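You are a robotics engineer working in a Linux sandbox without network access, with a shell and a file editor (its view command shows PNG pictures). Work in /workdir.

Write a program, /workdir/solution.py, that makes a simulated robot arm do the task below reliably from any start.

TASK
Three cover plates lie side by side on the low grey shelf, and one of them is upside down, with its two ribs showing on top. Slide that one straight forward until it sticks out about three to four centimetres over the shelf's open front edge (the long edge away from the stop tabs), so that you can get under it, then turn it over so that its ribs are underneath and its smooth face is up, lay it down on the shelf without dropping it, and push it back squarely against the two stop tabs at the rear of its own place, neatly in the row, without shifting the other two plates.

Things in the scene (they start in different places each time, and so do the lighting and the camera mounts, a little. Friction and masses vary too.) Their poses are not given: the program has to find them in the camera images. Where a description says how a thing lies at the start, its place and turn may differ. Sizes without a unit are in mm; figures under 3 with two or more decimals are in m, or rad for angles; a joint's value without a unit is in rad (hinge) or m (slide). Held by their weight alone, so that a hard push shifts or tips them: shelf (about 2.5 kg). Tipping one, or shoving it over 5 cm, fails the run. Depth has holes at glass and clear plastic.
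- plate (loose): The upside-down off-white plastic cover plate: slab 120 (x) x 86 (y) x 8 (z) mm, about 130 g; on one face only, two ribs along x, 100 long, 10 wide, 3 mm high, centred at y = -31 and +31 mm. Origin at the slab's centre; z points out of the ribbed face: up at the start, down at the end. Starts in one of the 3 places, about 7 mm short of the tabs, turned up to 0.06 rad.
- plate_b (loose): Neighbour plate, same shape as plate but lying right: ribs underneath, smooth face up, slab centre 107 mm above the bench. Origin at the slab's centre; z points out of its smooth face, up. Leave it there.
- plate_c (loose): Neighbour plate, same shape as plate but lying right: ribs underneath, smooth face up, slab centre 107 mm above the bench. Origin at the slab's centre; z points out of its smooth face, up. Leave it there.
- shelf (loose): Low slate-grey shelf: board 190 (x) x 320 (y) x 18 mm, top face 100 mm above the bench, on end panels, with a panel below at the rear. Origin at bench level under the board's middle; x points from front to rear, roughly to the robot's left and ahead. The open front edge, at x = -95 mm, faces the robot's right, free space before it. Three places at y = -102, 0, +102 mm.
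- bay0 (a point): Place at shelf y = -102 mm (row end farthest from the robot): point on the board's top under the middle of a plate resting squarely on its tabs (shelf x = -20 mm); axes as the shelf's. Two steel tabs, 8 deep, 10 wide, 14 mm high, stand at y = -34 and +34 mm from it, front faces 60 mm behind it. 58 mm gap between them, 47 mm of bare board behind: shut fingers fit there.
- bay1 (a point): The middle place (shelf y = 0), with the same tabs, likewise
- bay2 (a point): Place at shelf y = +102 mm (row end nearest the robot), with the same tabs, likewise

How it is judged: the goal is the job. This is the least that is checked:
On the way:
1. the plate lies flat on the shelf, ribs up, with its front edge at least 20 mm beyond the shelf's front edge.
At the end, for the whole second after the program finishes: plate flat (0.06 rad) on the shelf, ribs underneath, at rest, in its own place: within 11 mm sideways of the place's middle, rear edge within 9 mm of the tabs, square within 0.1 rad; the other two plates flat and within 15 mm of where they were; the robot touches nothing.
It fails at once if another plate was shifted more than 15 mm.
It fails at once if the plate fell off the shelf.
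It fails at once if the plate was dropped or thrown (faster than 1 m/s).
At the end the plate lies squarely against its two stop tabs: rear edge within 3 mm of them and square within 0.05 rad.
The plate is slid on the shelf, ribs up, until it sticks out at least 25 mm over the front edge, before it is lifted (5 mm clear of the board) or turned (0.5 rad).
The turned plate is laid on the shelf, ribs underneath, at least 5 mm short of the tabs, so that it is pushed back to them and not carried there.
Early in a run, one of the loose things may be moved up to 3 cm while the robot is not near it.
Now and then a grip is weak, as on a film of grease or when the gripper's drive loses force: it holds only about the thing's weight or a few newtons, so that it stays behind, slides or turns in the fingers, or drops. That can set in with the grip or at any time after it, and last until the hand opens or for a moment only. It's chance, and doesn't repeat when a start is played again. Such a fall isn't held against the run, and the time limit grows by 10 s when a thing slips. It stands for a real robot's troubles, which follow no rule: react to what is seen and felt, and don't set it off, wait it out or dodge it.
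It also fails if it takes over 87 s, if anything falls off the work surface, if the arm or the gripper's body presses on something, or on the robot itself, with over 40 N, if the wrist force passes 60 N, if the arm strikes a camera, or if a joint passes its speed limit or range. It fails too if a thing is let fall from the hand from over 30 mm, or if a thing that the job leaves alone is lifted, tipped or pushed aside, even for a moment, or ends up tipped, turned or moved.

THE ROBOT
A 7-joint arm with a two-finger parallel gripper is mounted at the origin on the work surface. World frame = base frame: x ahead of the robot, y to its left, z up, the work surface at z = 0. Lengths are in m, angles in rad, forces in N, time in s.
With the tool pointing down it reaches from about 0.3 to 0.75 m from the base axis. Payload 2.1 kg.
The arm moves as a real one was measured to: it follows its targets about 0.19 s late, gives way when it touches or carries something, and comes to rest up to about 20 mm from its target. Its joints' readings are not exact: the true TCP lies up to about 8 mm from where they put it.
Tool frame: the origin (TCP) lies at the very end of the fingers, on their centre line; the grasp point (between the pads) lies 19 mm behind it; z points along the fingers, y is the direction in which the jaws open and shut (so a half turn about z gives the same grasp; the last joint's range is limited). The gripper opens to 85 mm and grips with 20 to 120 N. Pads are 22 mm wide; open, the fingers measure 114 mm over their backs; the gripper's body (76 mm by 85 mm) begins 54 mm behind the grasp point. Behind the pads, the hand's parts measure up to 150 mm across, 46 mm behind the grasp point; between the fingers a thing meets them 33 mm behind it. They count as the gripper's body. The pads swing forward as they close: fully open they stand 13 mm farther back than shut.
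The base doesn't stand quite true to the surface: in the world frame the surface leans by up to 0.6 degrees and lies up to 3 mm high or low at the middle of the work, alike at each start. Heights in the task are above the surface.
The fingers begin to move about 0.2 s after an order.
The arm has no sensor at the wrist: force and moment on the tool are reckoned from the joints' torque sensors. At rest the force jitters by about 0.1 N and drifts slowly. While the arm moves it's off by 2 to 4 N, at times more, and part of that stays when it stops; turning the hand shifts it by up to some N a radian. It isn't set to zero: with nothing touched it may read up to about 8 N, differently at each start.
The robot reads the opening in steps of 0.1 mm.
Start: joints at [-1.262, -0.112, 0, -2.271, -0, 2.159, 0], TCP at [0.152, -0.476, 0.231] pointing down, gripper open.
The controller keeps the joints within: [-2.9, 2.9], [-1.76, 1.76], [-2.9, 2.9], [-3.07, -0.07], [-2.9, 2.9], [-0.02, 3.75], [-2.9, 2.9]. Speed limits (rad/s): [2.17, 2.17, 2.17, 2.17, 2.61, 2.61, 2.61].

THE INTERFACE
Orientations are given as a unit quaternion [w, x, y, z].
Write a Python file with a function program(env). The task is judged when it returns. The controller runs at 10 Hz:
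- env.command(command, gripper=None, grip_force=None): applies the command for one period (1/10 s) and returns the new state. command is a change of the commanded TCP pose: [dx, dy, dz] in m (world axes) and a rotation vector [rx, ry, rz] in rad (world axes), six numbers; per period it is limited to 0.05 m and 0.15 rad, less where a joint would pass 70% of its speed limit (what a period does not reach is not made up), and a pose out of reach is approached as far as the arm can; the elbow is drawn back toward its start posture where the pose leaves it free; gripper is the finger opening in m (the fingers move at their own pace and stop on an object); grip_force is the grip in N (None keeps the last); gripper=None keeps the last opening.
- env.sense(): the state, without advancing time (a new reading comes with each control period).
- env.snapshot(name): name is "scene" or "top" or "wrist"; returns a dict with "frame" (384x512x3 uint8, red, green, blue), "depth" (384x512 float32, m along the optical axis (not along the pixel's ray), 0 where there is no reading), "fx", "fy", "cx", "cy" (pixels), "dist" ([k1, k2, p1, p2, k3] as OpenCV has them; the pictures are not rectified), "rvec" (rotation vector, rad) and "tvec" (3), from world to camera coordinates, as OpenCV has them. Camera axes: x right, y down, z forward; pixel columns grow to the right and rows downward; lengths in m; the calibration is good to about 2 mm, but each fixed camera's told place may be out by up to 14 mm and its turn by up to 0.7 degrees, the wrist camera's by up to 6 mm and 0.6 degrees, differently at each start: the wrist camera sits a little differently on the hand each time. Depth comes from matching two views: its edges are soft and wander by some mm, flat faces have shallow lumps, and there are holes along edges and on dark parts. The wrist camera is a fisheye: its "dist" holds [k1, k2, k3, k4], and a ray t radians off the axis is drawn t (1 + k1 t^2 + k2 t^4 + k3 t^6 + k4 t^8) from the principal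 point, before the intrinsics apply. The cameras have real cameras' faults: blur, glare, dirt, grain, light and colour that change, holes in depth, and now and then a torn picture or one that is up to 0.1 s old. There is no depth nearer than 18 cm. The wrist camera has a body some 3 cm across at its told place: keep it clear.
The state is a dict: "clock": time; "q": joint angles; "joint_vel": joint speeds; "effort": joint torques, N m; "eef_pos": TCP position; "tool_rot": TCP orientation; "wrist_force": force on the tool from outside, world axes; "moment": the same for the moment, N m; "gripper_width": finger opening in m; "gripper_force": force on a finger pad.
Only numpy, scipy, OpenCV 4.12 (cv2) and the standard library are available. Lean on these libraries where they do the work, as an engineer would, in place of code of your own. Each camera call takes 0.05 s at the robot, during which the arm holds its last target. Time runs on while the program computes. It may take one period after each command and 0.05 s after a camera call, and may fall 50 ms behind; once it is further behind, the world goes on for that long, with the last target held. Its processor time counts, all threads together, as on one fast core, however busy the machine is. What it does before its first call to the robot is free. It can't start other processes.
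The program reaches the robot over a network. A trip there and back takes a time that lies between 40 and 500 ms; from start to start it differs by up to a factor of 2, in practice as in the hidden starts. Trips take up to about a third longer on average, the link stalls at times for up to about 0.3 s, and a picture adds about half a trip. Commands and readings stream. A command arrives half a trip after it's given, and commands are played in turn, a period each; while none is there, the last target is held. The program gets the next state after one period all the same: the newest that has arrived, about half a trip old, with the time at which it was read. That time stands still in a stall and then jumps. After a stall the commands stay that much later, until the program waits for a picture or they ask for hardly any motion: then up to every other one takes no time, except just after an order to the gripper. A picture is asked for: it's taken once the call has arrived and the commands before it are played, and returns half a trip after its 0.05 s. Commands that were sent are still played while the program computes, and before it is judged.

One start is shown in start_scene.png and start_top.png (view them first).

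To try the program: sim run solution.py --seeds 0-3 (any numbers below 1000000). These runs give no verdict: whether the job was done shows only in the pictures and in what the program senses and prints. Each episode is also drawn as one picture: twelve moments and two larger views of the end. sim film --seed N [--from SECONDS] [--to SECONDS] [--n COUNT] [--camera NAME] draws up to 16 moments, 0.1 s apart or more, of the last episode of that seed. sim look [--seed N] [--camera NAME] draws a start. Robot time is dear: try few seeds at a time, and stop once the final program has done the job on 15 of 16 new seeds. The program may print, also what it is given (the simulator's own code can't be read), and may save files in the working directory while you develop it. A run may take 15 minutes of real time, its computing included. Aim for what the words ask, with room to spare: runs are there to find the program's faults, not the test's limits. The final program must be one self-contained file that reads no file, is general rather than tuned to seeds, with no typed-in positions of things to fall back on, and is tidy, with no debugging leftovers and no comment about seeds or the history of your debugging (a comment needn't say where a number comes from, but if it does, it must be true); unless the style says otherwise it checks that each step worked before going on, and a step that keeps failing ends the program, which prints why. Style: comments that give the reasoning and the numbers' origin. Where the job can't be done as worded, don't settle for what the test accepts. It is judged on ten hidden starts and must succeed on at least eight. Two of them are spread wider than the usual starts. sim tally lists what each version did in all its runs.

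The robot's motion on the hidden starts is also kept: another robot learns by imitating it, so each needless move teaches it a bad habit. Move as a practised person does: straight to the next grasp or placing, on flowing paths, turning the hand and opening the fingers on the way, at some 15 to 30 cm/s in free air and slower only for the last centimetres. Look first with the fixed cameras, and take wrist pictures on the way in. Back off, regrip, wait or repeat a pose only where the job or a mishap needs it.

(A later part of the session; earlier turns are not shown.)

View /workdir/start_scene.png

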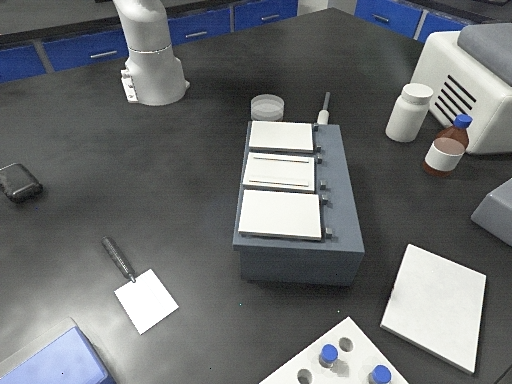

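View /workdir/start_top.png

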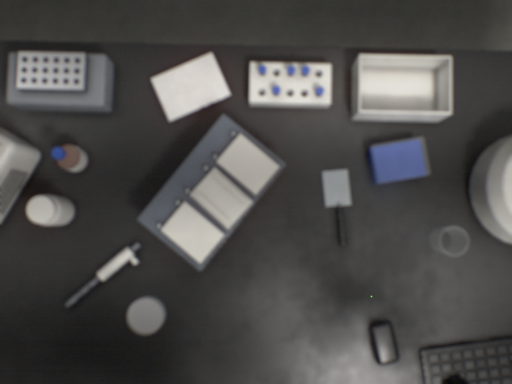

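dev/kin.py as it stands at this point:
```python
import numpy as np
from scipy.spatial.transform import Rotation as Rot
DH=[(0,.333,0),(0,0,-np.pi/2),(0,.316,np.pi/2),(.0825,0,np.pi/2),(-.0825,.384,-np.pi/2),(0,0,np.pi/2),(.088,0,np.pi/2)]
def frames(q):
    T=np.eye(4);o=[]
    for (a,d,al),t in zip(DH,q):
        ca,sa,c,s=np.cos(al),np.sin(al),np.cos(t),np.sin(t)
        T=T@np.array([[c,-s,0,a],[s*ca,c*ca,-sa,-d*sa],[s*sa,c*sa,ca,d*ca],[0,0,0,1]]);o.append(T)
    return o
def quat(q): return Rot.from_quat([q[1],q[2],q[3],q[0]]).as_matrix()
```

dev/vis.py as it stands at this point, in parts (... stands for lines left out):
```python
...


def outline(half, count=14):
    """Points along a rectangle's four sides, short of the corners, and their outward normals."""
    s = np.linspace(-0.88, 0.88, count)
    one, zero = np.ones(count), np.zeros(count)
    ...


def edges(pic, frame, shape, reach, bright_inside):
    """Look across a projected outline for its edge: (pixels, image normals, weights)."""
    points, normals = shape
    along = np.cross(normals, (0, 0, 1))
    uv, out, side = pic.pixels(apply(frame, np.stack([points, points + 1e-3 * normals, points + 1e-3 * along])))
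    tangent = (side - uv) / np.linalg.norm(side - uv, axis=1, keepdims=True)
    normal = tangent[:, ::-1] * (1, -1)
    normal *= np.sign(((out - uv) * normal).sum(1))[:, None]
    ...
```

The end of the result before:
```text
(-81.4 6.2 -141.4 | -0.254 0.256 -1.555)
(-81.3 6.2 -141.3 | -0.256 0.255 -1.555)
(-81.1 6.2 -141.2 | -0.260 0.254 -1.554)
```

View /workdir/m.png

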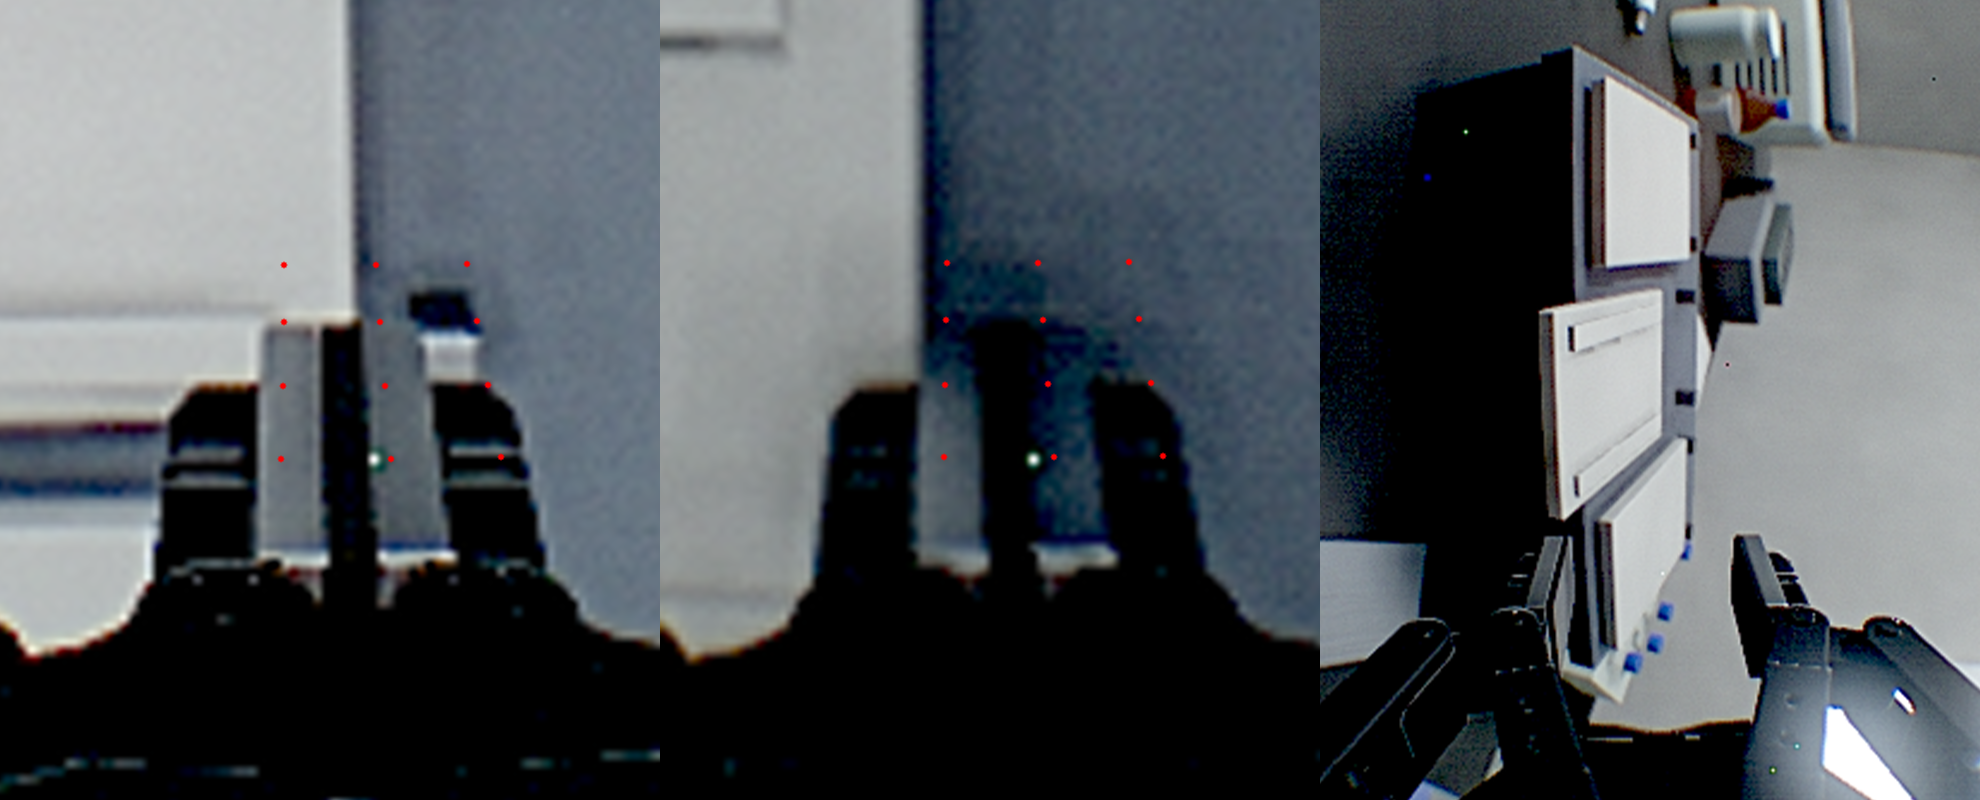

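```bash
cd /workdir; cat > solution.py <<'E'
"""Turn the upside-down cover plate over and push it home against its tabs.

1. The fixed cameras find the shelf and the plate whose ribs show.
2. Shut fingers, pointing down, slide that plate out over the front edge.
3. The hand, now level, pinches the overhang between the ribs, rolls half a turn
   about the plate's long axis just above the board, and lays the plate down.
4. With the jaws side by side, the two fingertips push it back to the tabs.

The plate is looked at after every step, and what is seen picks the next step,
so a slip simply leads to the step that mends it.  Units are m, rad, N and s.
"""
import cv2
import numpy as np
from numpy.linalg import inv, norm
from scipy.spatial.transform import Rotation

cv2.setNumThreads(1)    # all threads' time is charged to the robot's clock

# Sizes from the task text, in the shelf's frame (x from front to rear).
BOARD_Z = 0.100
BOARD_HALF = np.array([0.095, 0.160])
PLATE_HALF = np.array([0.060, 0.043])
SLAB, RIB = 0.008, 0.003
BAY_X, BAY_Y = -0.020, (-0.102, 0.0, 0.102)
FRONT_X = -BOARD_HALF[0]
TAB_X = BAY_X + PLATE_HALF[0]
START_GAP = 0.007                       # how far short of the tabs the plate starts
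FACE_RIBS_UP = BOARD_Z + SLAB           # height of the slab's upper face
FACE_RIBS_DOWN = BOARD_Z + RIB + SLAB
PAD_HALF_WIDTH = 0.011
TIP_THICKNESS = 0.0065                  # of one fingertip, measured in wrist pictures

OVERHANG = 0.036        # within the 3 to 4 cm asked for; the plate would tip at 60 mm
LEAST_OVERHANG = 0.029
EDGE_CLEARANCE = 0.009  # between the lower fingertip and the board's edge while gripping
OPENING = 0.036         # leaves 14 mm on either side of the slab
GRIP_FORCE = 60.0       # the cantilevered plate needs about 5 N; the rest is reserve
TURN_CLEARANCE = 0.012  # under the plate's lowest edge: a slip lands it in its own place

PERIOD = 0.1
FAST, NEAR, SLOW, TOUCH = 0.28, 0.14, 0.06, 0.02    # hand speeds
DOWN = np.pi / 2        # the hand's pitch when it points at the bench


class Failure(Exception):
    """A step that keeps failing, or a state that cannot be mended."""


# ---------------------------------------------------------------- poses

def pose(position=(0, 0, 0), rotvec=(0, 0, 0)):
    T = np.eye(4)
    T[:3, :3] = cv2.Rodrigues(np.array(rotvec, float))[0]
    T[:3, 3] = position
    return T


def flat(x, y, z, yaw=0.0):
    return pose((x, y, z), (0, 0, yaw))


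def apply(T, points):
    return np.asarray(points) @ T[:3, :3].T + T[:3, 3]


def yaw_of(T):
    return np.arctan2(T[1, 0], T[0, 0])


def difference(A, B):
    """The shift and rotation vector, in world axes, that take pose B to pose A."""
    return np.r_[A[:3, 3] - B[:3, 3], Rotation.from_matrix(A[:3, :3] @ B[:3, :3].T).as_rotvec()]


def displaced(T, change):
    moved = pose(rotvec=change[3:]) @ T
    moved[:3, 3] = T[:3, 3] + change[:3]
    return moved


def hand_pose(h):
    """Tool pose for h = (x, y, z, yaw, pitch, roll).

    With all angles 0 the fingers point along +x, one above the other, and the wrist
    camera is on the +y side.  Pitch tips them down; a roll of pi/2 puts the camera on top.
    Paths are drawn in these numbers, which keeps half turns unambiguous.
    """
    T = pose(h[:3])
    T[:3, :3] = Rotation.from_euler("ZYX", h[3:]).as_matrix() @ [[0, 0, 1], [-1, 0, 0], [0, -1, 0]]
    return T


# ---------------------------------------------------------------- seeing

class Picture:
    """One snapshot with its camera model; `view` maps world to camera coordinates."""

    def __init__(self, shot, fisheye=False):
        self.fisheye = fisheye
        self.K = np.array([[shot["fx"], 0, shot["cx"]], [0, shot["fy"], shot["cy"]], [0, 0, 1.0]])
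        self.dist = np.array(shot["dist"], float)
        self.view = pose(np.ravel(shot["tvec"]), np.ravel(shot["rvec"]))
        self.depth = shot["depth"]
        grey = cv2.cvtColor(shot["frame"], cv2.COLOR_RGB2GRAY).astype(np.float32)
        self.grey = cv2.GaussianBlur(grey, (0, 0), 0.7)

    def pixels(self, points):
        """Project world points (by hand: OpenCV's version also builds unneeded Jacobians)."""
        p = apply(self.view, points)
        xy = p[..., :2] / np.maximum(p[..., 2:], 1e-3)
        r = norm(xy, axis=-1, keepdims=True) + 1e-9
        k = self.dist
        if self.fisheye:
            t = np.arctan(r)
            scale = t * np.polyval([k[3], k[2], k[1], k[0], 1], t * t) / r
        else:
            scale = np.polyval([k[4], k[1], k[0], 1], r * r)
        return xy * scale * self.K.diagonal()[:2] + self.K[:2, 2]

    def rays(self, pixels):
        """Camera-frame rays, scaled to unit depth."""
        pixels = np.array(pixels, float).reshape(-1, 1, 2)
        if self.fisheye:
            xy = cv2.fisheye.undistortPoints(pixels, self.K, self.dist[:4])
        else:
            xy = cv2.undistortPoints(pixels, self.K, self.dist)
        return np.c_[xy[:, 0], np.ones(len(xy))]

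    def cloud(self, step):
        """World points of every step-th pixel that has a depth."""
        v, u = np.array(np.nonzero(self.depth[::step, ::step] > 0)) * step
        if len(u) == 0:
            return np.zeros((0, 3))
        return apply(inv(self.view), self.rays(np.c_[u, v]) * self.depth[v, u, None])

    def sample(self, pixels, image=None):
        """Grey levels (or those of `image`) at pixels; NaN where nothing can be seen."""
        return cv2.remap(self.grey if image is None else image, pixels.astype(np.float32), None,
                         cv2.INTER_LINEAR, borderValue=np.nan)

    def plan(self, frame, half, cell, solid=False):
        """The picture laid onto the xy plane of `frame` (rows along x, columns along y).

        With `solid` it is drawn from depth: bright where something lies in that plane,
        dark where the camera looks through to the bench.
        """
        x, y = (np.arange(-round(h / cell), round(h / cell) + 1) * cell for h in half)
        points = apply(frame, np.stack(np.broadcast_arrays(x[:, None], y[None, :], 0.0), -1))
        if not solid:
            return self.sample(self.pixels(points))
        depth = self.sample(self.pixels(points), np.where(self.depth > 0, self.depth, np.nan).astype(np.float32))
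        beyond = depth - apply(self.view, points)[..., 2]
        return np.where(np.isnan(depth), 60, 120 * (beyond < 0.02)).astype(np.float32)

    def blank_gripper(self, tool, opening):
        """Hide the gripper's own silhouette (traced from wrist pictures, with a margin)."""
        finger = opening / 2 + 0.017
        side = [(finger, 0.006), (finger + 0.002, -0.022), (finger + 0.035, -0.036), (0.085, -0.060), (0.085, -0.130)]
        outline = [(-0.013, y, z) for y, z in side] + [(-0.013, -y, z) for y, z in side[::-1]]
        cv2.fillPoly(self.grey, [self.pixels(apply(tool, outline)).astype(np.int32)], np.nan)


def rectangle(half, count):
    """Points along a rectangle's four sides, short of the corners, and their outward normals."""
    s, one, zero = np.linspace(-0.88, 0.88, count), np.ones(count), np.zeros(count)
    points = np.vstack([np.c_[one, s], np.c_[-one, s], np.c_[s, one], np.c_[s, -one]]) * half
    normals = np.vstack([np.c_[one, zero], np.c_[-one, zero], np.c_[zero, one], np.c_[zero, -one]])
    return np.c_[points, np.zeros(4 * count)], np.c_[normals, np.zeros(4 * count)]


PLATE_OUTLINE, BOARD_OUTLINE = rectangle(PLATE_HALF, 14), rectangle(BOARD_HALF, 20)


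def find_board(pic):
    """Rough shelf pose from depth: the patch of the board's size at the board's height."""
    cell, span = 0.005, 1.0
    points = pic.cloud(2)
    points = points[(np.abs(points[:, 2] - FACE_RIBS_UP) < 0.035) & (np.abs(points[:, :2]).max(1) < span)]
    i, j = ((points[:, :2] + span) / cell).astype(int).T
    grid = np.zeros((401, 401), np.uint8)
    grid[i, j] = 1
    grid = cv2.morphologyEx(grid, cv2.MORPH_CLOSE, np.ones((3, 3)))
    grid = cv2.morphologyEx(grid, cv2.MORPH_OPEN, cv2.getStructuringElement(cv2.MORPH_ELLIPSE, (7, 7)))
    count, labels = cv2.connectedComponents(grid)
    best, best_error = None, 0.07
    for label in range(1, count):
        part = points[labels[i, j] == label]
        if len(part) < 300:
            continue
        centre, size, angle = cv2.minAreaRect(part[:, :2].astype(np.float32))
        error = np.abs(np.sort(size) - 2 * BOARD_HALF).sum()
        if error < best_error:
            yaw = np.radians(angle) + (np.pi / 2 if size[0] > size[1] else 0)
            if np.cos(yaw - np.pi / 4) < 0:     # the shelf's x points left and ahead
                yaw -= np.pi
            best, best_error = flat(*centre, np.median(part[:, 2]) - FACE_RIBS_UP, yaw), error
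    return best


def level(cloud, shelf, faces):
    """Correct the shelf's height and tilt from the depth of `faces` and the bare rear strip."""
    p = apply(inv(shelf), cloud)
    height = np.where((np.abs(p[:, 0] - 0.072) < 0.01) & (np.abs(p[:, 1]) < 0.14), p[:, 2] - BOARD_Z, np.inf)
    for face in faces:
        inside = (np.abs(p[:, :2] - face[:2, 3]) < PLATE_HALF - 0.018).all(1)
        height[inside] = p[inside, 2] - face[2, 3]
    use = np.abs(height) < 0.03
    if use.sum() < 40:                          # too close for the wrist camera's depth
        return shelf
    A, height = np.c_[p[use, :2], np.ones(use.sum())], height[use]
    plane = np.array([0, 0, np.median(height)])
    for _ in range(3):
        w = 1 / (1 + ((A @ plane - height) / 0.002) ** 2)
        # The ridge term keeps lumps in a small patch from passing as tilt.
        plane = np.linalg.solve(A.T @ (A * w[:, None]) + np.diag([0.2, 0.2, 0]), A.T @ (w * height))
    return shelf @ pose((0, 0, BOARD_Z + plane[2]), (plane[1], -plane[0], 0)) @ flat(0, 0, -BOARD_Z)


def search(pic, frame, boxes, reach, turns, cell):
    """Try shifts and turns of `frame` in its plane; return it where its rectangles fit best.

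    boxes lists (centre, half size, solid).  A side scores the root of its mean contrast,
    so that four fair sides beat one strong one.
    """
    half = np.max([np.abs(c[:2]) + size for c, size, _ in boxes], 0) + reach
    half = half + np.abs(turns).max() * half[::-1] + 4 * cell
    rx, ry = np.round(np.array(reach) / cell).astype(int)
    plans = {key: pic.plan(frame @ flat(0, 0, key[0]), half, cell, key[1])
             for key in {(c[2], solid) for c, _, solid in boxes}}
    mid = np.round(half / cell).astype(int)
    shift = np.hypot(*np.mgrid[-rx:rx + 1, -ry:ry + 1]) * cell
    best = (-np.inf,)
    for turn in turns:
        M = cv2.getRotationMatrix2D((float(mid[1]), float(mid[0])), -np.degrees(turn), 1)
        score = -10 * shift - abs(turn)         # where the picture says nothing, stay put
        slopes = {}
        for key, plan in plans.items():
            turned = cv2.warpAffine(plan, M, plan.shape[::-1], borderValue=np.nan)
            slopes[key] = [np.clip(np.nan_to_num(cv2.Sobel(turned, -1, d, 1 - d, scale=1 / 8)), -25, 25) for d in (0, 1)]
        for centre, size, solid in boxes:
            nx, ny = np.round(size / cell).astype(int)
            i, j = mid + np.round(np.array(centre[:2]) / cell).astype(int)
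            gx, gy = slopes[centre[2], solid]
            gx, gy = cv2.blur(gx, (2 * ny - 3, 3)), cv2.blur(gy, (3, 2 * nx - 3))
            for g, sign, a, b in ((gx, 1, i - nx, j), (gx, -1, i + nx, j), (gy, 1, i, j - ny), (gy, -1, i, j + ny)):
                score = score + np.sqrt(np.maximum(sign * g[a - rx:a + rx + 1, b - ry:b + ry + 1], 0))
        i, j = np.unravel_index(score.argmax(), score.shape)
        if score[i, j] > best[0]:
            best = (score[i, j], turn, (i - rx) * cell, (j - ry) * cell)
    return frame @ flat(0, 0, 0, best[1]) @ flat(best[2], best[3], 0)


def find_plate(pic, face, reach, turn):
    """The pose of a plate's upper face, looked for around `face`."""
    steps = round(turn / 0.035)
    return search(pic, face, [((0, 0, 0), PLATE_HALF, False)], reach, np.arange(-steps, steps + 1) * 0.035, 0.0015)


def edges(pic, frame, shape, reach):
    """Look across a projected outline for its edge: (pixels, image normals, weights).

    A plate is brighter than what surrounds it; the board may be either.
    The weight is NaN where the outline is hidden.
    """
    points, normals = shape
    along = np.cross(normals, (0, 0, 1))
    uv, out, side = pic.pixels(apply(frame, np.stack([points, points + 1e-3 * normals, points + 1e-3 * along])))
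    tangent = (side - uv) / (norm(side - uv, axis=1, keepdims=True) + 1e-9)
    normal = tangent[:, ::-1] * (1, -1)
    normal *= np.sign(((out - uv) * normal).sum(1))[:, None]
    steps = np.arange(-reach - 1, reach + 1.01, 0.25)
    profile = np.mean([pic.sample((uv + k * tangent)[:, None] + steps[:, None] * normal[:, None])
                       for k in range(-2, 3)], 0)
    drop = profile[:, :-6] - profile[:, 6:]
    drop = drop / 30 if shape is PLATE_OUTLINE else np.abs(drop) / 12   # grey levels of a clear edge
    k = drop.argmax(1)
    weight = np.clip(drop.max(1), 0, 1) * ((k > 0) & (k < drop.shape[1] - 1))
    return uv + steps[3:-3][k, None] * normal, normal, weight


def fit(pic, model, sigma):
    """Robust Gauss-Newton fit of outlines to the picture's edges.

    model(x) lists (frame, outline); x starts at 0 with prior spread `sigma`.  One more
    unknown takes up how much glare widens white things.  Returns the frames and, for each,
    the share of its visible outline that lies on an edge.
    """
    sigma = np.r_[sigma, 0.5]
    x = np.zeros(len(sigma))
    for reach in (5, 3, 2, 2):                  # pixels
        parts = model(x[:-1])
        target, normal, weight = (np.concatenate(a) for a in zip(*(edges(pic, *part, reach) for part in parts)))
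        visible, weight = ~np.isnan(weight), np.nan_to_num(weight)
        white = np.concatenate([np.full(len(shape[0]), shape is PLATE_OUTLINE) for _, shape in parts])

        def residual(x):
            uv = pic.pixels(np.vstack([apply(frame, shape[0]) for frame, shape in model(x[:-1])]))
            return ((uv - target) * normal).sum(1) + white * x[-1]

        r = residual(x)
        J = np.stack([(residual(x + 0.01 * d) - r) / 0.01 for d in np.diag(sigma)], 1)
        step = np.zeros(len(x))
        for _ in range(4):
            w = weight / (1 + ((r + J @ step) / (0.3 * reach)) ** 2)
            step = -np.linalg.solve(J.T @ (J * w[:, None]) + np.eye(len(x)), J.T @ (w * r) + x / sigma)
        x = x + step * sigma
    good = (np.abs(r + J @ step) < 1.2) & (weight > 0.4)
    cuts = np.cumsum([len(shape[0]) for _, shape in parts])[:-1]
    shares = [g.sum() / max(v.sum(), 24) for g, v in zip(np.split(good, cuts), np.split(visible, cuts))]
    return [frame for frame, _ in model(x[:-1])], shares


def find_shelf(pic, shelf, faces, reach):
    """The shelf, with plates at `faces` on it, looked for around `shelf`."""
    cloud = pic.cloud(3)
    boxes = [(tuple(f[:3, 3]), PLATE_HALF, False) for f in faces] + [((0, 0, BOARD_Z), BOARD_HALF, True)]
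    shelf = search(pic, level(cloud, shelf, faces), boxes, (reach, reach), np.arange(-2, 3) * 0.03, 0.0025)
    return level(cloud, shelf, faces)


def refine(pic, shelf, faces, spreads):
    """Fit the shelf and the plates together: (shelf, faces in its frame, each plate's share).

    spreads gives, per plate, how far it may lie from `faces` (x, y, yaw).
    """
    def model(x):
        top = shelf @ flat(0, 0, BOARD_Z) @ pose(x[:3], x[3:6])
        base = top @ flat(0, 0, -BOARD_Z)
        return [(top, BOARD_OUTLINE)] + [(base @ face @ flat(d[0], d[1], 0, d[2]), PLATE_OUTLINE)
                                         for face, d in zip(faces, x[6:].reshape(-1, 3))]

    frames, shares = fit(pic, model, np.r_[0.004, 0.004, 0.002, 0.005, 0.005, 0.02, np.ravel(spreads)])
    shelf = frames[0] @ flat(0, 0, -BOARD_Z)
    return shelf, [inv(shelf) @ frame for frame in frames[1:]], shares[1:]


LOOSE, KNOWN = (0.004, 0.004, 0.03), (0.0003, 0.0003, 0.002)


def rib_contrast(pic, face):
    """How dark the lines are that run where ribs would be, as a share of the face's brightness."""
    profile = np.median(np.nan_to_num(pic.plan(face, (0.036, 0.0385), 0.0007)), axis=0)
    lines = cv2.morphologyEx(profile[None], cv2.MORPH_BLACKHAT, np.ones((1, 17)))[0]
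    return (lines[:30].max() + lines[-30:].max()) / 2 / max(np.median(profile), 1)


def fingertip_error(pic, tool):
    """How far the shut fingertips appear from where the told mount puts them (camera frame).

    Gives None unless they stand out clearly against the white plate.
    """
    # Silhouette, traced from wrist pictures: (tool y, tool z, outward normal).
    sides = [[(y, 0.0, 0, 1) for y in (-0.005, -0.002, 0.002, 0.005)]]
    for s in (-1, 1):
        sides.append([(s * TIP_THICKNESS, z, s, 0) for z in (-0.002, -0.004, -0.006, -0.008)])
        sides.append([(s * y, -0.0095, 0, 1) for y in (0.008, 0.0085, 0.009, 0.0095)])
        sides.append([(s * 0.012, z, s, 0) for z in (-0.016, -0.019, -0.022, -0.025)])
    y, z, ny, nz = np.array(sides).reshape(-1, 4).T
    x = np.full(len(y), -PAD_HALF_WIDTH)
    inner, outer = (pic.pixels(apply(tool, np.c_[x, y + d * ny, z + d * nz])) for d in (-0.0008, 0.0008))
    shifts = np.mgrid[-14:14.1:0.5, -14:14.1:0.5].reshape(2, -1).T      # 6 mm and 0.6 degrees, in pixels
    contrast = pic.sample(outer + shifts[:, None]) - pic.sample(inner + shifts[:, None])
    score = np.sqrt(np.maximum(contrast.reshape(len(shifts), -1, 4).mean(2), 0)).mean(1)
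    if score.max() < 3.5:
        return None
    tip = apply(tool, (-PAD_HALF_WIDTH, 0, -0.005))
    told = apply(pic.view, tip)
    ray = pic.rays(pic.pixels(tip) + shifts[score.argmax()])[0]
    return ray * norm(told) / norm(ray) - told


# ---------------------------------------------------------------- moving

# The arm's links as modified Denavit-Hartenberg (a, d, alpha); they reproduce its readings.
LINKS = [(0, 0.333, 0), (0, 0, -np.pi / 2), (0, 0.316, np.pi / 2), (0.0825, 0, np.pi / 2),
         (-0.0825, 0.384, -np.pi / 2), (0, 0, np.pi / 2), (0.088, 0, np.pi / 2)]
# How far friction keeps each joint short of its target: a little under what a logged
# run showed, so that making up for it never overshoots.
DEAD_BAND = np.array([0.005, 0.014, 0.003, 0.020, 0.012, 0.012, 0.020])


def jacobian(q, tcp):
    T, columns = np.eye(4), []
    for (a, d, alpha), angle in zip(LINKS, q):
        T = T @ pose((a, 0, 0), (alpha, 0, 0)) @ flat(0, 0, d, angle)
        columns.append(np.r_[np.cross(T[:3, 2], tcp - T[:3, 3]), T[:3, 2]])
    return np.array(columns).T


class Arm:
    """Follows paths of hand poses (see hand_pose), making up for friction and sag."""

    def __init__(self, env):
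        self.env = env
        self.state = env.sense()
        self.sent = self.tool
        self.goal = np.r_[self.sent[:3, 3], yaw_of(self.sent) + np.pi / 2, DOWN, 0.0]
        self.offset = np.zeros(6)       # the arm's estimated standing error
        self.lead = np.zeros(7)         # the side of its dead band each joint is driven to, -1..1
        self.trail = [np.r_[self.goal, self.offset]] * 10   # goal and offset, lagged like the arm
        self.late = 0.0                 # periods by which stalls have delayed the commands
        self.opening = None

    @property
    def tool(self):
        T = pose(self.state["eef_pos"])
        T[:3, :3] = Rotation.from_quat(np.roll(self.state["tool_rot"], -1)).as_matrix()
        return T

    def picture(self, name):
        pic = Picture(self.env.snapshot(name), fisheye=name == "wrist")
        self.state, self.late = self.env.sense(), 0.0
        self.trail = [np.r_[self.goal, self.offset]] * 10
        return pic

    def step(self, goal, free=None):
        """One period toward `goal`.  `free` projects out directions in which contact is expected."""
        before = self.state
        J = jacobian(before["q"], before["eef_pos"])
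        J_inv = np.linalg.pinv(J)
        # Joint motion comes from the path and from the controller's own drift of the elbow.
        dq = J_inv @ difference(hand_pose(goal), hand_pose(self.goal))
        dq += (np.eye(7) - J_inv @ J) @ before["joint_vel"] * PERIOD
        self.lead = np.clip(self.lead + np.clip(dq / 0.003, -0.8, 0.8), -1, 1)
        change = difference(displaced(hand_pose(goal), J @ (DEAD_BAND * self.lead) - self.offset), self.sent)
        change /= max(1, norm(change[:3]) / 0.049, norm(change[3:]) / 0.149)    # the controller's limits
        self.state = self.env.command(change, self.opening, GRIP_FORCE)
        self.sent, self.goal = displaced(self.sent, change), np.array(goal, float)
        self.trail = self.trail[1:] + [self.trail[-1] + 0.55 * (np.r_[goal, self.offset] - self.trail[-1])]

        elapsed = self.state["clock"] - before["clock"]
        if elapsed < 0.3 * PERIOD:      # the link has stalled: this reading is not news
            self.late = min(self.late + 1, 4)
            return
        # Compare the hand with where it should be by now, about two periods down the
        # trail.  The delay is not known exactly, so the kindest one counts, and fast
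        # motion, where it matters most, counts little.
        tool, errors = self.tool, []
        for delay in np.arange(1.5, 2.6 + self.late, 0.5):
            due = (self.trail[-1 - int(np.floor(delay))] + self.trail[-1 - int(np.ceil(delay))]) / 2
            error = difference(tool, hand_pose(due[:6]))
            errors.append((norm(error[:3]) + 0.2 * norm(error[3:]), error + due[6:] - self.offset))
        update = min(errors, key=lambda e: e[0])[1]
        if free is not None:
            update = free @ update
        pace = (self.trail[-3] - self.trail[-4]) / PERIOD
        self.offset += 0.4 / (1 + (norm(pace[:3]) / 0.12) ** 2 + (norm(pace[3:5]) / 0.4) ** 2) * update
        self.offset = np.clip(self.offset, [-0.025] * 3 + [-0.06] * 3, [0.025] * 3 + [0.06] * 3)

    def path(self, legs):
        """Poses, one per period, through legs of (pose, speed), with corners rounded off."""
        points = np.array([self.goal] + [h for h, _ in legs])
        change = np.diff(points, axis=0)
        # Pitch and yaw swing the whole arm; roll turns only the last joint and may go faster.
        durations = np.max([norm(change[:, :3], axis=1) / [speed for _, speed in legs],
                            norm(change[:, 3:5], axis=1) / 0.7, np.abs(change[:, 5]) / 1.25], 0)
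        times = np.r_[0, np.cumsum(durations + 1e-6)]
        window = np.hanning(7)[1:-1] / np.hanning(7).sum()
        t = np.arange(-3, np.ceil(times[-1] / PERIOD) + 5) * PERIOD
        return np.array([np.convolve(np.interp(t, times, column), window, "valid") for column in points.T]).T

    def move(self, *legs):
        for goal in self.path(legs):
            self.step(goal)

    def settle(self, tolerance, periods):
        """Let the lagging hand arrive."""
        for _ in range(periods):
            error = difference(self.tool, hand_pose(self.goal))
            if norm(error[:3]) < tolerance and norm(error[3:]) < 8 * tolerance:
                break
            self.step(self.goal)

    def feel(self, legs, direction, window):
        """Follow legs that end slowly along `direction`; stop at a touch within `window` of the end.

        Joint friction makes a touch show at once as a step of about 3 N, and the soft arm
        (0.5 N per mm) keeps the force small while the stop takes effect.
        """
        end = legs[-1][0][:3]
        free = np.eye(6) - np.outer(np.r_[direction, 0, 0, 0], np.r_[direction, 0, 0, 0])
        path = self.path(legs)
        forces, places = [], []
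        for goal in list(path) + [path[-1]] * 4:
            before = self.state["clock"]
            self.step(goal, free if (end - goal[:3]) @ direction < window else None)
            if self.state["clock"] - before < 0.3 * PERIOD:
                continue
            forces.append(-self.state["wrist_force"] @ direction)
            places.append((end - self.state["eef_pos"]) @ direction)
            if len(forces) < 5:
                continue
            rise = forces[-1] - np.median(forces[-12:-2])
            stopped = places[-2] - places[-1] < 0.4 * TOUCH * PERIOD
            if rise > 8 or (places[-1] < window and stopped and rise > 2.2):
                self.goal[:3] += direction * ((self.state["eef_pos"] - self.goal[:3]) @ direction)
                return True
        return False

    def grip(self, opening):
        """Set the fingers and wait for them, without correcting against what they touch."""
        self.opening = opening
        for count in range(15):
            before = self.state
            self.step(self.goal, np.zeros((6, 6)))
            width = self.state["gripper_width"]
            fresh = self.state["clock"] - before["clock"] > 0.3 * PERIOD
            held = fresh and count > 3 and width < 0.02 and abs(width - before["gripper_width"]) < 0.0004
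            if abs(width - opening) < 0.006 or (held and opening == 0):
                break


# ---------------------------------------------------------------- the job

class Job:
    def __init__(self, env):
        self.arm = Arm(env)
        self.shelf = None       # where the shelf is for the arm's readings, near the hand's posture
        self.seen_shelf = None  # where it is for the scene camera, whose errors are different
        self.faces = None       # the three plates' upper faces in the shelf's frame
        self.bay = None
        self.ribs_up = True
        self.mount = np.zeros(3)    # correction of the wrist camera's told place
        self.side = 0.0             # roll of the next grasp: 0 or pi

    @property
    def plate(self):
        """x, y and yaw of the plate in the shelf's frame."""
        face = self.faces[self.bay]
        return face[0, 3], face[1, 3], yaw_of(face)

    @property
    def overhang(self):
        x, _, yaw = self.plate
        return FRONT_X - (x - PLATE_HALF[0] * np.cos(yaw))

    def at(self, x, y, z, pitch=0.0, roll=0.0, yaw=0.0):
        """A hand pose given in the shelf's frame."""
        return np.r_[apply(self.shelf, (x, y, z)), yaw_of(self.shelf) + yaw, pitch, roll]

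    @property
    def hand(self):
        """The hand's goal position in the shelf's frame."""
        return apply(inv(self.shelf), self.arm.goal[:3])

    def anchor(self, shelf, x):
        """Adopt a measured shelf pose, set level about the point where the hand will work.

        Its measured tilt is mostly the camera's error.
        """
        point = np.array([x, BAY_Y[self.bay], BOARD_Z])
        self.shelf = flat(*apply(shelf, point), yaw_of(shelf)) @ flat(*-point)

    # ------------------------------------------------------------ looking

    def first_look(self):
        """Find the shelf with the top camera and the ribbed plate with the sharper scene camera."""
        for _ in range(4):
            shelf = find_board(self.arm.picture("top"))
            pic = self.arm.picture("scene")
            shelf = find_board(pic) if shelf is None else shelf
            if shelf is None:
                continue
            faces = [flat(BAY_X - START_GAP, y, FACE_RIBS_DOWN) for y in BAY_Y]
            shelf = find_shelf(pic, shelf, faces, 0.045)
            faces = [inv(shelf) @ find_plate(pic, shelf @ face, (0.033, 0.012), 0.1) for face in faces]
            ribs = [rib_contrast(pic, shelf @ face) for face in faces]
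            self.bay = int(np.argmax(ribs))
            faces[self.bay] = inv(shelf) @ find_plate(pic, shelf @ faces[self.bay] @ flat(0, 0, -RIB), (0.006, 0.006), 0)
            self.seen_shelf, self.faces, shares = refine(pic, shelf, faces, [LOOSE] * 3)
            if min(shares) > 0.5 and max(ribs) > 2 * np.median(ribs):
                self.anchor(self.seen_shelf, 0.0)
                return
        raise Failure("the fixed cameras do not show a shelf with one plate ribs up")

    def wrist_picture(self):
        pic = self.arm.picture("wrist")
        pic.view = pose(self.mount) @ pic.view
        return pic

    def look_from_above(self):
        """Correct the wrist camera's mount by the fingertips, then locate shelf and plate."""
        for _ in range(3):
            pic, tool = self.wrist_picture(), self.arm.tool
            error = fingertip_error(pic, tool)
            if error is not None:
                self.mount += error
                pic.view = pose(error) @ pic.view
            pic.blank_gripper(tool, 0.0)
            # The gripper hides the plates on the far side.  Any of the others, or the
            # shelf, may have been moved by 3 cm since the first look.
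            faces = self.faces[self.bay:]
            shelf = find_shelf(pic, self.shelf, faces, 0.05)
            found = [inv(shelf) @ find_plate(pic, shelf @ face, (0.035, 0.02), 0.1) for face in faces]
            moved = [norm(new[:2, 3] - old[:2, 3]) > 0.006 for new, old in zip(found, faces)]
            shelf, faces, shares = refine(pic, shelf, [new if m else old for new, old, m in zip(found, faces, moved)],
                                          [LOOSE if m else np.multiply(KNOWN, 2) for m in moved])
            if shares[0] > 0.6:
                self.faces[self.bay:] = faces
                self.anchor(shelf, 0.0)
                return apply(pic.view, tool[:3, 3]), pic.view[:3, :3]
        raise Failure("the wrist camera does not find the plate from above")

    def look_after_slide(self):
        """Measure the plate from the wrist; the hand hides it from the fixed cameras."""
        for _ in range(3):
            pic = self.wrist_picture()
            pic.blank_gripper(self.arm.tool, 0.0)
            faces = self.faces[self.bay:self.bay + 2]
            x, y, _ = self.plate
            faces[0] = inv(self.shelf) @ find_plate(pic, self.shelf @ flat(x - 0.02, y, faces[0][2, 3]), (0.045, 0.015), 0.15)
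            _, faces, shares = refine(pic, self.shelf, faces, [LOOSE, KNOWN][:len(faces)])
            if shares[0] > 0.6:
                self.faces[self.bay] = faces[0]
                return
        raise Failure("the plate is not to be seen after sliding it")

    def look_from_front(self):
        """Locate the shelf anew: the joints' errors differ once the hand is turned level."""
        for _ in range(3):
            pic = self.wrist_picture()
            pic.blank_gripper(self.arm.tool, OPENING)
            shelf = find_shelf(pic, self.shelf, self.faces, 0.018)
            shelf, _, shares = refine(pic, shelf, self.faces, [KNOWN] * 3)
            if shares[self.bay] > 0.5:
                self.anchor(shelf, FRONT_X)
                return
        raise Failure("the wrist camera does not find the plate from the front")

    def look_from_scene(self, height=0.0):
        """Measure the plate against the shelf and its neighbours; `height` if it is held above it.

        Returns whether it was found lying level.
        """
        others = [face for i, face in enumerate(self.faces) if i != self.bay]
        for _ in range(2):
            pic = self.arm.picture("scene")
            shelf = find_shelf(pic, self.seen_shelf, others, 0.035)
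            guess = flat(-0.055, BAY_Y[self.bay], FACE_RIBS_DOWN + height)
            face = find_plate(pic, shelf @ guess, (0.045, 0.03), 0.4)
            ribs_up = rib_contrast(pic, face) > 0.4 * self.rib_mark
            if ribs_up:
                face = find_plate(pic, face @ flat(0, 0, -RIB), (0.006, 0.006), 0)
            shelf, faces, shares = refine(pic, shelf, [inv(shelf) @ face] + others, [LOOSE, KNOWN, KNOWN])
            if shares[0] > 0.65:
                self.seen_shelf, self.faces[self.bay], self.ribs_up = shelf, faces[0], ribs_up
                return True
        return False

    # ------------------------------------------------------------ steps

    def slide_out(self):
        """Reach behind the plate with shut fingers and draw it over the front edge."""
        arm = self.arm
        x, y, _ = self.plate
        # From here the plate is far enough off for depth and shows white behind the fingertips.
        view = self.at(x + 0.01, y + 0.025, BOARD_Z + 0.09, DOWN)
        arm.opening = 0.0
        if arm.goal[4] < 1:     # the hand is level, in front of the shelf
            arm.move((self.at(min(self.hand[0], FRONT_X - 0.07), y, BOARD_Z + 0.07, 0.3), NEAR), (view, FAST))
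        else:
            arm.move((view, FAST))
        arm.settle(0.008, 4)
        tip, camera = self.look_from_above()

        x, y, yaw = self.plate
        y -= PLATE_HALF[0] * np.sin(-yaw) / 2   # between the middles of the plate and of its rear edge
        behind = x + PLATE_HALF[0] + TIP_THICKNESS + 0.012
        # Only a touch tells the board's height well enough to catch an 8 mm edge.
        if not arm.feel([(self.at(behind, y, BOARD_Z + 0.04, DOWN), NEAR),
                         (self.at(behind, y, BOARD_Z + 0.010, DOWN), SLOW),
                         (self.at(behind, y, BOARD_Z - 0.014, DOWN), TOUCH)], np.array([0, 0, -1.0]), 0.026):
            raise Failure("the fingers felt no board behind the plate")
        rise = arm.state["eef_pos"][2] - apply(self.shelf, (behind, y, BOARD_Z))[2]
        if abs(rise) > 0.009:
            arm.move((self.at(behind, y, BOARD_Z + 0.04, DOWN), SLOW))
            return
        # That error is the one the fingertips could not show: the mount's along their ray.
        ray = tip / norm(tip)
        shift = ray * rise / (camera.T @ ray)[2]
        self.mount += shift
        self.shelf = pose(camera.T @ shift) @ self.shelf

        z = BOARD_Z + 0.002
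        end = FRONT_X - OVERHANG + 2 * PLATE_HALF[0] + TIP_THICKNESS
        y = self.hand[1]
        arm.move((self.at(behind - 0.004, y, z, DOWN), TOUCH), (self.at(end, y, z, DOWN), SLOW))
        arm.settle(0.002, 4)
        self.look_after_slide()
        if 0.02 < self.overhang < OVERHANG - 0.005:
            arm.move((self.at(self.hand[0] - (OVERHANG - self.overhang), y, z, DOWN), TOUCH))
            arm.settle(0.002, 4)
            self.look_after_slide()

    def grasp(self):
        """Pinch the overhang between the ribs.  Returns whether the slab is between the pads."""
        arm = self.arm
        x, y, yaw = self.plate
        front = FRONT_X - self.overhang
        hand = self.hand
        legs = []
        if arm.goal[4] > 1:     # the fingers are still behind the plate
            legs = [(self.at(hand[0] + 0.006, hand[1], BOARD_Z + 0.03, DOWN), NEAR),
                    (self.at(hand[0] - 0.04, hand[1], BOARD_Z + 0.06, DOWN - 0.15), FAST)]
        path = arm.path(legs + [(self.at(front - 0.035, y, BOARD_Z + 0.06, 0.5, self.side), FAST)])
        for goal in path:
            if goal[2] > self.at(0, y, BOARD_Z + 0.04)[2]:
                arm.opening = OPENING
            arm.step(goal)
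        arm.settle(0.008, 4)
        self.look_from_front()

        def along(distance):
            """On the plate's long axis, this far in from its front edge."""
            s = distance - PLATE_HALF[0]
            return self.at(x + s * np.cos(yaw), y + s * np.sin(yaw), self.faces[self.bay][2, 3] - SLAB / 2,
                           0, self.side, yaw)

        depth = min(self.overhang - EDGE_CLEARANCE - PAD_HALF_WIDTH * abs(yaw), 0.03)
        arm.move((along(-0.016), NEAR), (along(depth), SLOW))
        arm.settle(0.002, 8)
        arm.grip(0.0)
        return self.holding()

    def holding(self):
        return abs(self.arm.state["gripper_width"] - SLAB) < 0.003

    def turn(self):
        """Lift the plate just clear and, if its ribs are up, roll it over, the camera passing on top."""
        x, y, _ = self.hand
        yaw = self.plate[2]
        z = FACE_RIBS_DOWN - SLAB / 2 + TURN_CLEARANCE
        start = self.side
        self.side = np.pi - start if self.ribs_up else start
        legs = [(self.at(x, y, z, 0, start, yaw), SLOW)]
        for s in np.linspace(0, 1, 13)[1:]:
            roll = start + s * (self.side - start)
            legs.append((self.at(x, y + s * (BAY_Y[self.bay] - y), z + PLATE_HALF[1] * np.sin(roll),
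                                 0, roll, (1 - s) * yaw), NEAR))
        self.arm.move(*legs)
        self.arm.settle(0.003, 5)

    def lay_down(self):
        """Square the held plate over its place, lower it until the board carries it, and let go."""
        arm = self.arm
        x, y, z = self.hand
        rest = FACE_RIBS_DOWN - SLAB / 2
        height = apply(inv(self.shelf), arm.state["eef_pos"])[2] - rest
        yaw = 0.0
        if self.holding() and self.look_from_scene(height):
            # Turn the hand against the plate's yaw, and move it so that the plate is centred.
            px, py, plate_yaw = self.plate
            yaw = -plate_yaw
            y = BAY_Y[self.bay] - apply(flat(0, 0, 0, yaw), (px - x, py - y, 0))[1]
        arm.feel([(self.at(x, y, rest + 0.007, 0, self.side, yaw), SLOW),
                  (self.at(x, y, rest - 0.008, 0, self.side, yaw), TOUCH)], np.array([0, 0, -1.0]), 0.016)
        arm.grip(OPENING)

    def back_off(self):
        """Draw the open fingers off the plate and turn them side by side, ready to push."""
        x, y, z = self.hand
        yaw = self.arm.goal[3] - yaw_of(self.shelf)
        clear = FRONT_X - OVERHANG - 0.018
        self.arm.move((self.at(clear + 0.004, y - (x - clear) * np.tan(yaw), z, 0, self.side, yaw), NEAR),
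                      (self.pushing(clear, BAY_Y[self.bay]), NEAR))

    def pushing(self, x, y):
        """The fingertips side by side, their lower edges halfway between board and plate top."""
        return self.at(x, y, BOARD_Z + 0.005 + PAD_HALF_WIDTH, 0, np.pi / 2)

    def push_home(self):
        """Push the plate to the tabs; the two fingertips keep it square on the way."""
        arm = self.arm
        y = BAY_Y[self.bay]
        home = TAB_X - 2 * PLATE_HALF[0]
        arm.feel([(self.pushing(home - 0.008, y), SLOW), (self.pushing(home + 0.012, y), TOUCH)],
                 self.shelf[:3, 0], 0.022)
        arm.move((self.pushing(FRONT_X - 0.025, y), NEAR))

    def run(self):
        self.first_look()
        for _ in range(8):
            x, y, yaw = self.plate
            aside = abs(y - BAY_Y[self.bay])
            if not self.ribs_up and TAB_X - x - PLATE_HALF[0] < 0.002 and abs(yaw) < 0.035 and aside < 0.008:
                return
            if not self.ribs_up and aside < 0.007 and abs(yaw) < 0.1:
                self.push_home()
            elif self.overhang < LEAST_OVERHANG:
                self.slide_out()
                continue
            else:
                if self.grasp():
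                    self.turn()
                    self.lay_down()
                else:
                    self.arm.grip(OPENING)
                self.back_off()
            if not self.look_from_scene():
                raise Failure("the plate no longer lies flat on the shelf")
        raise Failure("the plate is still not in its place after repeated tries")


def program(env):
    try:
        Job(env).run()
        print("The plate lies ribs down against its tabs.")
    except Failure as reason:
        print("Stopped:", reason)
E
python3 - <<'E'
s=open('/workdir/solution.py').read()
s=s.replace("""                self.anchor(self.seen_shelf, 0.0)
""","""                self.rib_mark = max(ribs)
                self.anchor(self.seen_shelf, 0.0)
""").replace("""        self.ribs_up = True
""","""        self.ribs_up = True
        self.rib_mark = None    # how strongly its ribs show in this light
""")
open('/workdir/solution.py','w').write(s)
E
cd dev; cat > fake.py <<'E'
# crude offline arm: IK with elbow pull, delay, lag and joint dead band
import sys;sys.path.insert(0,'..')
from solution import *
import solution
from kin import frames
np.set_printoptions(precision=2,suppress=True,linewidth=200)
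Q0=np.array([-1.262,-.112,0,-2.271,0,2.159,0]);W=np.array([0,.04,.07,.04,.07,.07,0])
def fk(q):
    F=frames(q);T=F[-1].copy();T[:3,3]+=T[:3,2]*.2804
    return T,np.array([np.r_[np.cross(f[:3,2],T[:3,3]-f[:3,3]),f[:3,2]] for f in F]).T
class Env:
    def __init__(s,k=1,d=2):
        s.qc=Q0.copy();s.G=fk(Q0)[0];s.ql=Q0.copy();s.q=Q0.copy();s.h=[Q0]*6;s.t=0;s.v=np.zeros(7);s.k=k;s.d=d;s.log=[];s.sp=0
    def sense(s):
        T=fk(s.q)[0];return dict(clock=s.t,q=s.q.copy(),joint_vel=s.v,eef_pos=T[:3,3],tool_rot=np.roll(Rotation.from_matrix(T[:3,:3]).as_quat(),1),wrist_force=np.zeros(3),gripper_width=.008)
    def command(s,c,g=None,f=None):
        s.G=displaced(s.G,c);q=s.qc.copy()
        for k in range(3):
            T,J=fk(q);Ji=np.linalg.pinv(J);q=q+Ji@difference(s.G,T)+((np.eye(7)-Ji@J)@(W*(Q0-q)) if k==0 else 0)
        s.sp=max(s.sp,np.max(abs(q-s.qc)*10/np.array([2.17]*4+[2.61]*3)))
        s.qc=q;s.h=s.h[1:]+[q];s.ql=s.ql+.55*(s.h[-1-s.d]-s.ql)
        b=s.k*np.array([.007,.018,.004,.025,.015,.015,.025]);c=s.ql+np.array([0,.01,0,0,0,.015,0])
        q=np.clip(s.q,c-b,c+b);s.v=(q-s.q)*10;s.q=q;s.t+=.1;s.log.append(q);return s.sense()
def run(cx,cy,yaw,bay,k=1,d=2,verbose=False):
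    e=Env(k,d);j=Job(e);j.bay=bay;j.shelf=flat(cx,cy,0,np.radians(yaw));j.faces=[flat(-.027,y,.108) for y in BAY_Y];out=[]
    def rep(n):
        er=difference(j.arm.tool,hand_pose(j.arm.goal))*1000;out.append(norm(er[:3]))
        if verbose: print(n,'%.1f'%e.t,er,e.q)
    j.look_from_above=lambda:(rep('B'),(np.array([0,.03,.16]),np.diag([1,-1,-1.])))[1]
    def feel(legs,dr,w):
        for g in j.arm.path(legs):
            j.arm.step(g)
            if (legs[-1][0][:3]-j.arm.state['eef_pos'])@dr<(.008 if w<.02 else .014):break
        j.arm.goal[:3]+=dr*((j.arm.state['eef_pos']-j.arm.goal[:3])@dr);rep('feel');return True
    j.arm.feel=feel
    def c(): rep('C');j.faces[bay]=flat(-.071,BAY_Y[bay],.108)
    j.look_after_slide=c;j.look_from_front=lambda:rep('D');j.look_from_scene=lambda h=0:rep('E');j.arm.grip=lambda o:rep('grip')
    j.slide_out();j.grasp();j.turn();j.lay_down();j.back_off();rep('F');j.push_home();rep('end')
    q=np.array(e.log);zs=np.array([[f[2,3] for f in frames(a)] for a in q]).min(0)
    print(cx,cy,yaw,bay,'t %.1f sp %.2f'%(e.t,e.sp),'min',q.min(0),'max',q.max(0),'elbow,wrist z',zs[[3,5]],np.array(out).round(0))
if __name__=='__main__':
    run(.57,-.1,56,1,verbose=True);run(.57,-.1,56,1,.7,1);run(.57,-.1,56,1,1.3,3)
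    for cx,cy in((.48,-.14),(.62,-.14),(.48,.11),(.62,.11)):
        for yaw in(44,70):
            for b in(0,2): run(cx,cy,yaw,b)
E
python3 fake.py
```

```text
B 2.5 [ -2.42  -4.11   0.61   1.62 -13.68  -6.28] [-0.59  0.07  0.4  -2.17 -0.03  2.25  0.43]
feel 4.7 [ 2.44 -0.78  0.   -3.94 -4.8  -6.03] [-0.27  0.37  0.18 -2.01 -0.1   2.38  0.57]
C 6.6 [ 0.08  1.79 -0.07 -0.11  2.18  0.93] [-0.25  0.29  0.07 -2.11 -0.03  2.4   0.44]
D 8.8 [ -2.61   4.87  -5.21 -34.1   53.74  -5.47] [-0.82  0.33 -0.04 -2.12  1.02  1.83 -0.86]
grip 11.2 [ 0.76 -1.41 -0.93  3.77 -6.87 -8.52] [-1.25  0.83  0.39 -1.95  1.11  1.66 -1.1 ]
E 14.6 [ -0.45   1.36   0.13 -11.17 -17.22   2.16] [-1.26  0.79  0.4  -1.97  1.11  1.66  2.04]
feel 15.6 [ 0.23 -0.22  0.    0.28  0.38 -0.13] [-1.32  0.85  0.47 -1.96  1.06  1.71  2.07]
grip 15.6 [ 0.23 -0.22  0.    0.28  0.38 -0.13] [-1.32  0.85  0.47 -1.96  1.06  1.71  2.07]
F 17.6 [ 0.99 -1.59 -0.07 53.33 80.16 -2.01] [-1.6   0.95  0.69 -1.93  0.84  1.78  0.72]
feel 19.5 [-0.31  0.21 -0.1   0.41  0.41  0.53] [-1.53  0.93  0.73 -2.02  0.93  1.89  0.58]
end 20.2 [ 8.18 16.46 -1.51  4.73 -4.75  1.4 ] [-1.53  0.93  0.69 -1.99  0.92  1.84  0.57]
0.57 -0.1 56 1 t 20.2 sp 0.50 min [-1.61 -0.24 -0.05 -2.45 -0.11  1.55 -1.1 ] max [-0.24  0.95  0.73 -1.92  1.13  2.4   2.08] elbow,wrist z [0.46 0.18] [ 5.  3.  2.  8.  2.  1.  0.  0.  2.  0. 18.]
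0.57 -0.1 56 1 t 20.5 sp 0.48 min [-1.6  -0.25 -0.03 -2.46 -0.1   1.57 -1.1 ] max [-0.24  0.95  0.73 -1.92  1.14  2.41  2.09] elbow,wrist z [0.46 0.18] [8. 3. 2. 6. 2. 1. 1. 1. 1. 0. 5.]
0.57 -0.1 56 1 t 21.6 sp 0.53 min [-1.63 -0.23 -0.06 -2.44 -0.11  1.56 -1.1 ] max [-0.22  0.97  0.74 -1.89  1.12  2.4   2.13] elbow,wrist z [0.46 0.17] [ 4.  7.  5. 10.  4.  5.  1.  1. 10.  2. 34.]
0.48 -0.14 44 0 t 20.2 sp 0.50 min [-1.8  -0.16 -0.02 -2.37 -0.1   1.57 -1.09] max [-0.41  0.97  0.74 -1.9   1.14  2.39  2.09] elbow,wrist z [0.46 0.18] [ 7.  2.  2.  5.  2.  1.  0.  0.  2.  0. 19.]
0.48 -0.14 44 2 t 20.5 sp 0.71 min [-1.79 -0.52 -1.11 -2.89  0.    1.29 -1.53] max [-0.1   0.59  0.53 -2.27  1.24  2.56  1.71] elbow,wrist z [0.55 0.19] [12.  4.  2.  8.  2.  1.  0.  0.  4.  1. 16.]
0.48 -0.14 70 0 t 19.7 sp 0.49 min [-1.4  -0.16  0.   -2.37 -0.1   1.31 -0.75] max [-0.34  1.35  0.73 -1.11  0.85  2.38  2.41] elbow,wrist z [0.34 0.16] [ 8.  3.  4.  4.  2.  2.  0.  0.  1.  0. 12.]
0.48 -0.14 70 2 t 19.8 sp 0.49 min [-1.71 -0.49 -0.45 -2.72  0.    1.25 -1.23] max [-0.31  0.92  0.58 -1.87  0.81  2.59  2.  ] elbow,wrist z [0.47 0.18] [ 5.  1.  3.  3.  2.  2.  1.  1.  2.  1. 12.]
0.62 -0.14 44 0 t 21.0 sp 0.49 min [-1.56 -0.11  0.   -2.3  -0.13  1.8  -0.91] max [-0.28  1.15  0.81 -1.26  1.16  2.27  2.24] elbow,wrist z [0.41 0.17] [ 8.  3.  3. 15.  1.  2.  0.  0.  1.  1. 17.]
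0.62 -0.14 44 2 t 21.1 sp 0.54 min [-1.59 -0.3  -0.3  -2.54 -0.11  1.54 -1.34] max [-0.2   0.71  0.66 -2.07  1.44  2.49  1.83] elbow,wrist z [0.53 0.18] [ 3.  4.  1. 12.  7.  1.  0.  0.  3.  0. 15.]
0.62 -0.14 70 0 t 20.4 sp 1013.26 min [-169.23 -180.86  -37.54  -14.21  -55.7   -97.61  -45.86] max [ 74.27  26.46 272.82 437.08 243.25  27.09 177.99] elbow,wrist z [ 0.01 -0.36] [   3.    2.    4.    6. 1129. 1076. 1368. 1368.  950.  817.  867.]
0.62 -0.14 70 2 t 20.2 sp 0.49 min [-1.53 -0.27 -0.06 -2.49 -0.07  1.38 -0.98] max [-0.27  1.11  0.69 -1.61  0.91  2.47  2.2 ] elbow,wrist z [0.42 0.17] [ 5.  3.  3.  6.  2.  3.  1.  1.  2.  1. 11.]
0.48 0.11 44 0 t 20.8 sp 0.59 min [-1.3  -0.4  -0.46 -2.73 -0.13  1.5  -1.49] max [-0.03  0.58  0.57 -2.05  1.68  2.61  1.68] elbow,wrist z [0.56 0.19] [ 3.  3.  1.  1.  1.  1.  0.  0.  2.  0. 14.]
0.48 0.11 44 2 t 21.1 sp 1.21 min [-1.26 -1.53 -2.3  -3.55 -0.06  2.09 -1.56] max [ 1.1   0.12  0.65 -2.27  1.41  3.03  1.39] elbow,wrist z [0.3  0.19] [ 8.  4.  1.  7.  4.  4.  1.  1.  1.  0. 13.]
0.48 0.11 70 0 t 20.7 sp 0.51 min [-1.32 -0.39 -0.06 -2.59 -0.13  1.57 -1.14] max [ 0.05  0.9   0.73 -1.99  1.2   2.4   2.03] elbow,wrist z [0.48 0.18] [ 2.  3.  1.  6.  2.  1.  0.  0.  1.  1. 17.]
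0.48 0.11 70 2 t 21.2 sp 2.24 min [-1.28 -0.8  -1.34 -2.96  0.    1.27 -1.57] max [ 0.57  0.58  0.53 -2.27  1.28  2.57  1.66] elbow,wrist z [0.56 0.19] [ 7.  4.  2.  6.  2.  2.  0.  0.  2.  1. 15.]
0.62 0.11 44 0 t 21.0 sp 0.59 min [-1.26 -0.26  0.   -2.46 -0.17  1.78 -1.33] max [ 0.03  0.8   0.66 -1.38  1.74  2.57  1.82] elbow,wrist z [0.51 0.19] [ 4.  3.  3. 11.  1.  2.  0.  0.  3.  0. 15.]
0.62 0.11 44 2 t 21.2 sp 0.87 min [-1.26 -0.53 -0.43 -2.9  -0.17  1.47 -1.62] max [ 0.4   0.55  0.63 -1.9   2.08  2.84  1.49] elbow,wrist z [0.56 0.19] [ 2.  3.  1.  5.  2.  2.  0.  0.  2.  0. 14.]
0.62 0.11 70 0 t 21.4 sp 0.49 min [-1.26 -0.26  0.   -2.46 -0.18  1.76 -0.87] max [ 0.11  1.19  0.8  -1.3   1.11  2.23  2.29] elbow,wrist z [0.4  0.17] [ 5.  3.  3.  7.  2.  2.  0.  0.  1.  1. 19.]
0.62 0.11 70 2 t 21.2 sp 0.52 min [-1.26 -0.52 -0.28 -2.7  -0.12  1.53 -1.31] max [ 0.17  0.74  0.68 -2.11  1.36  2.46  1.87] elbow,wrist z [0.52 0.18] [ 6.  3.  2.  6.  5.  1.  0.  0.  1.  0. 19.]
```

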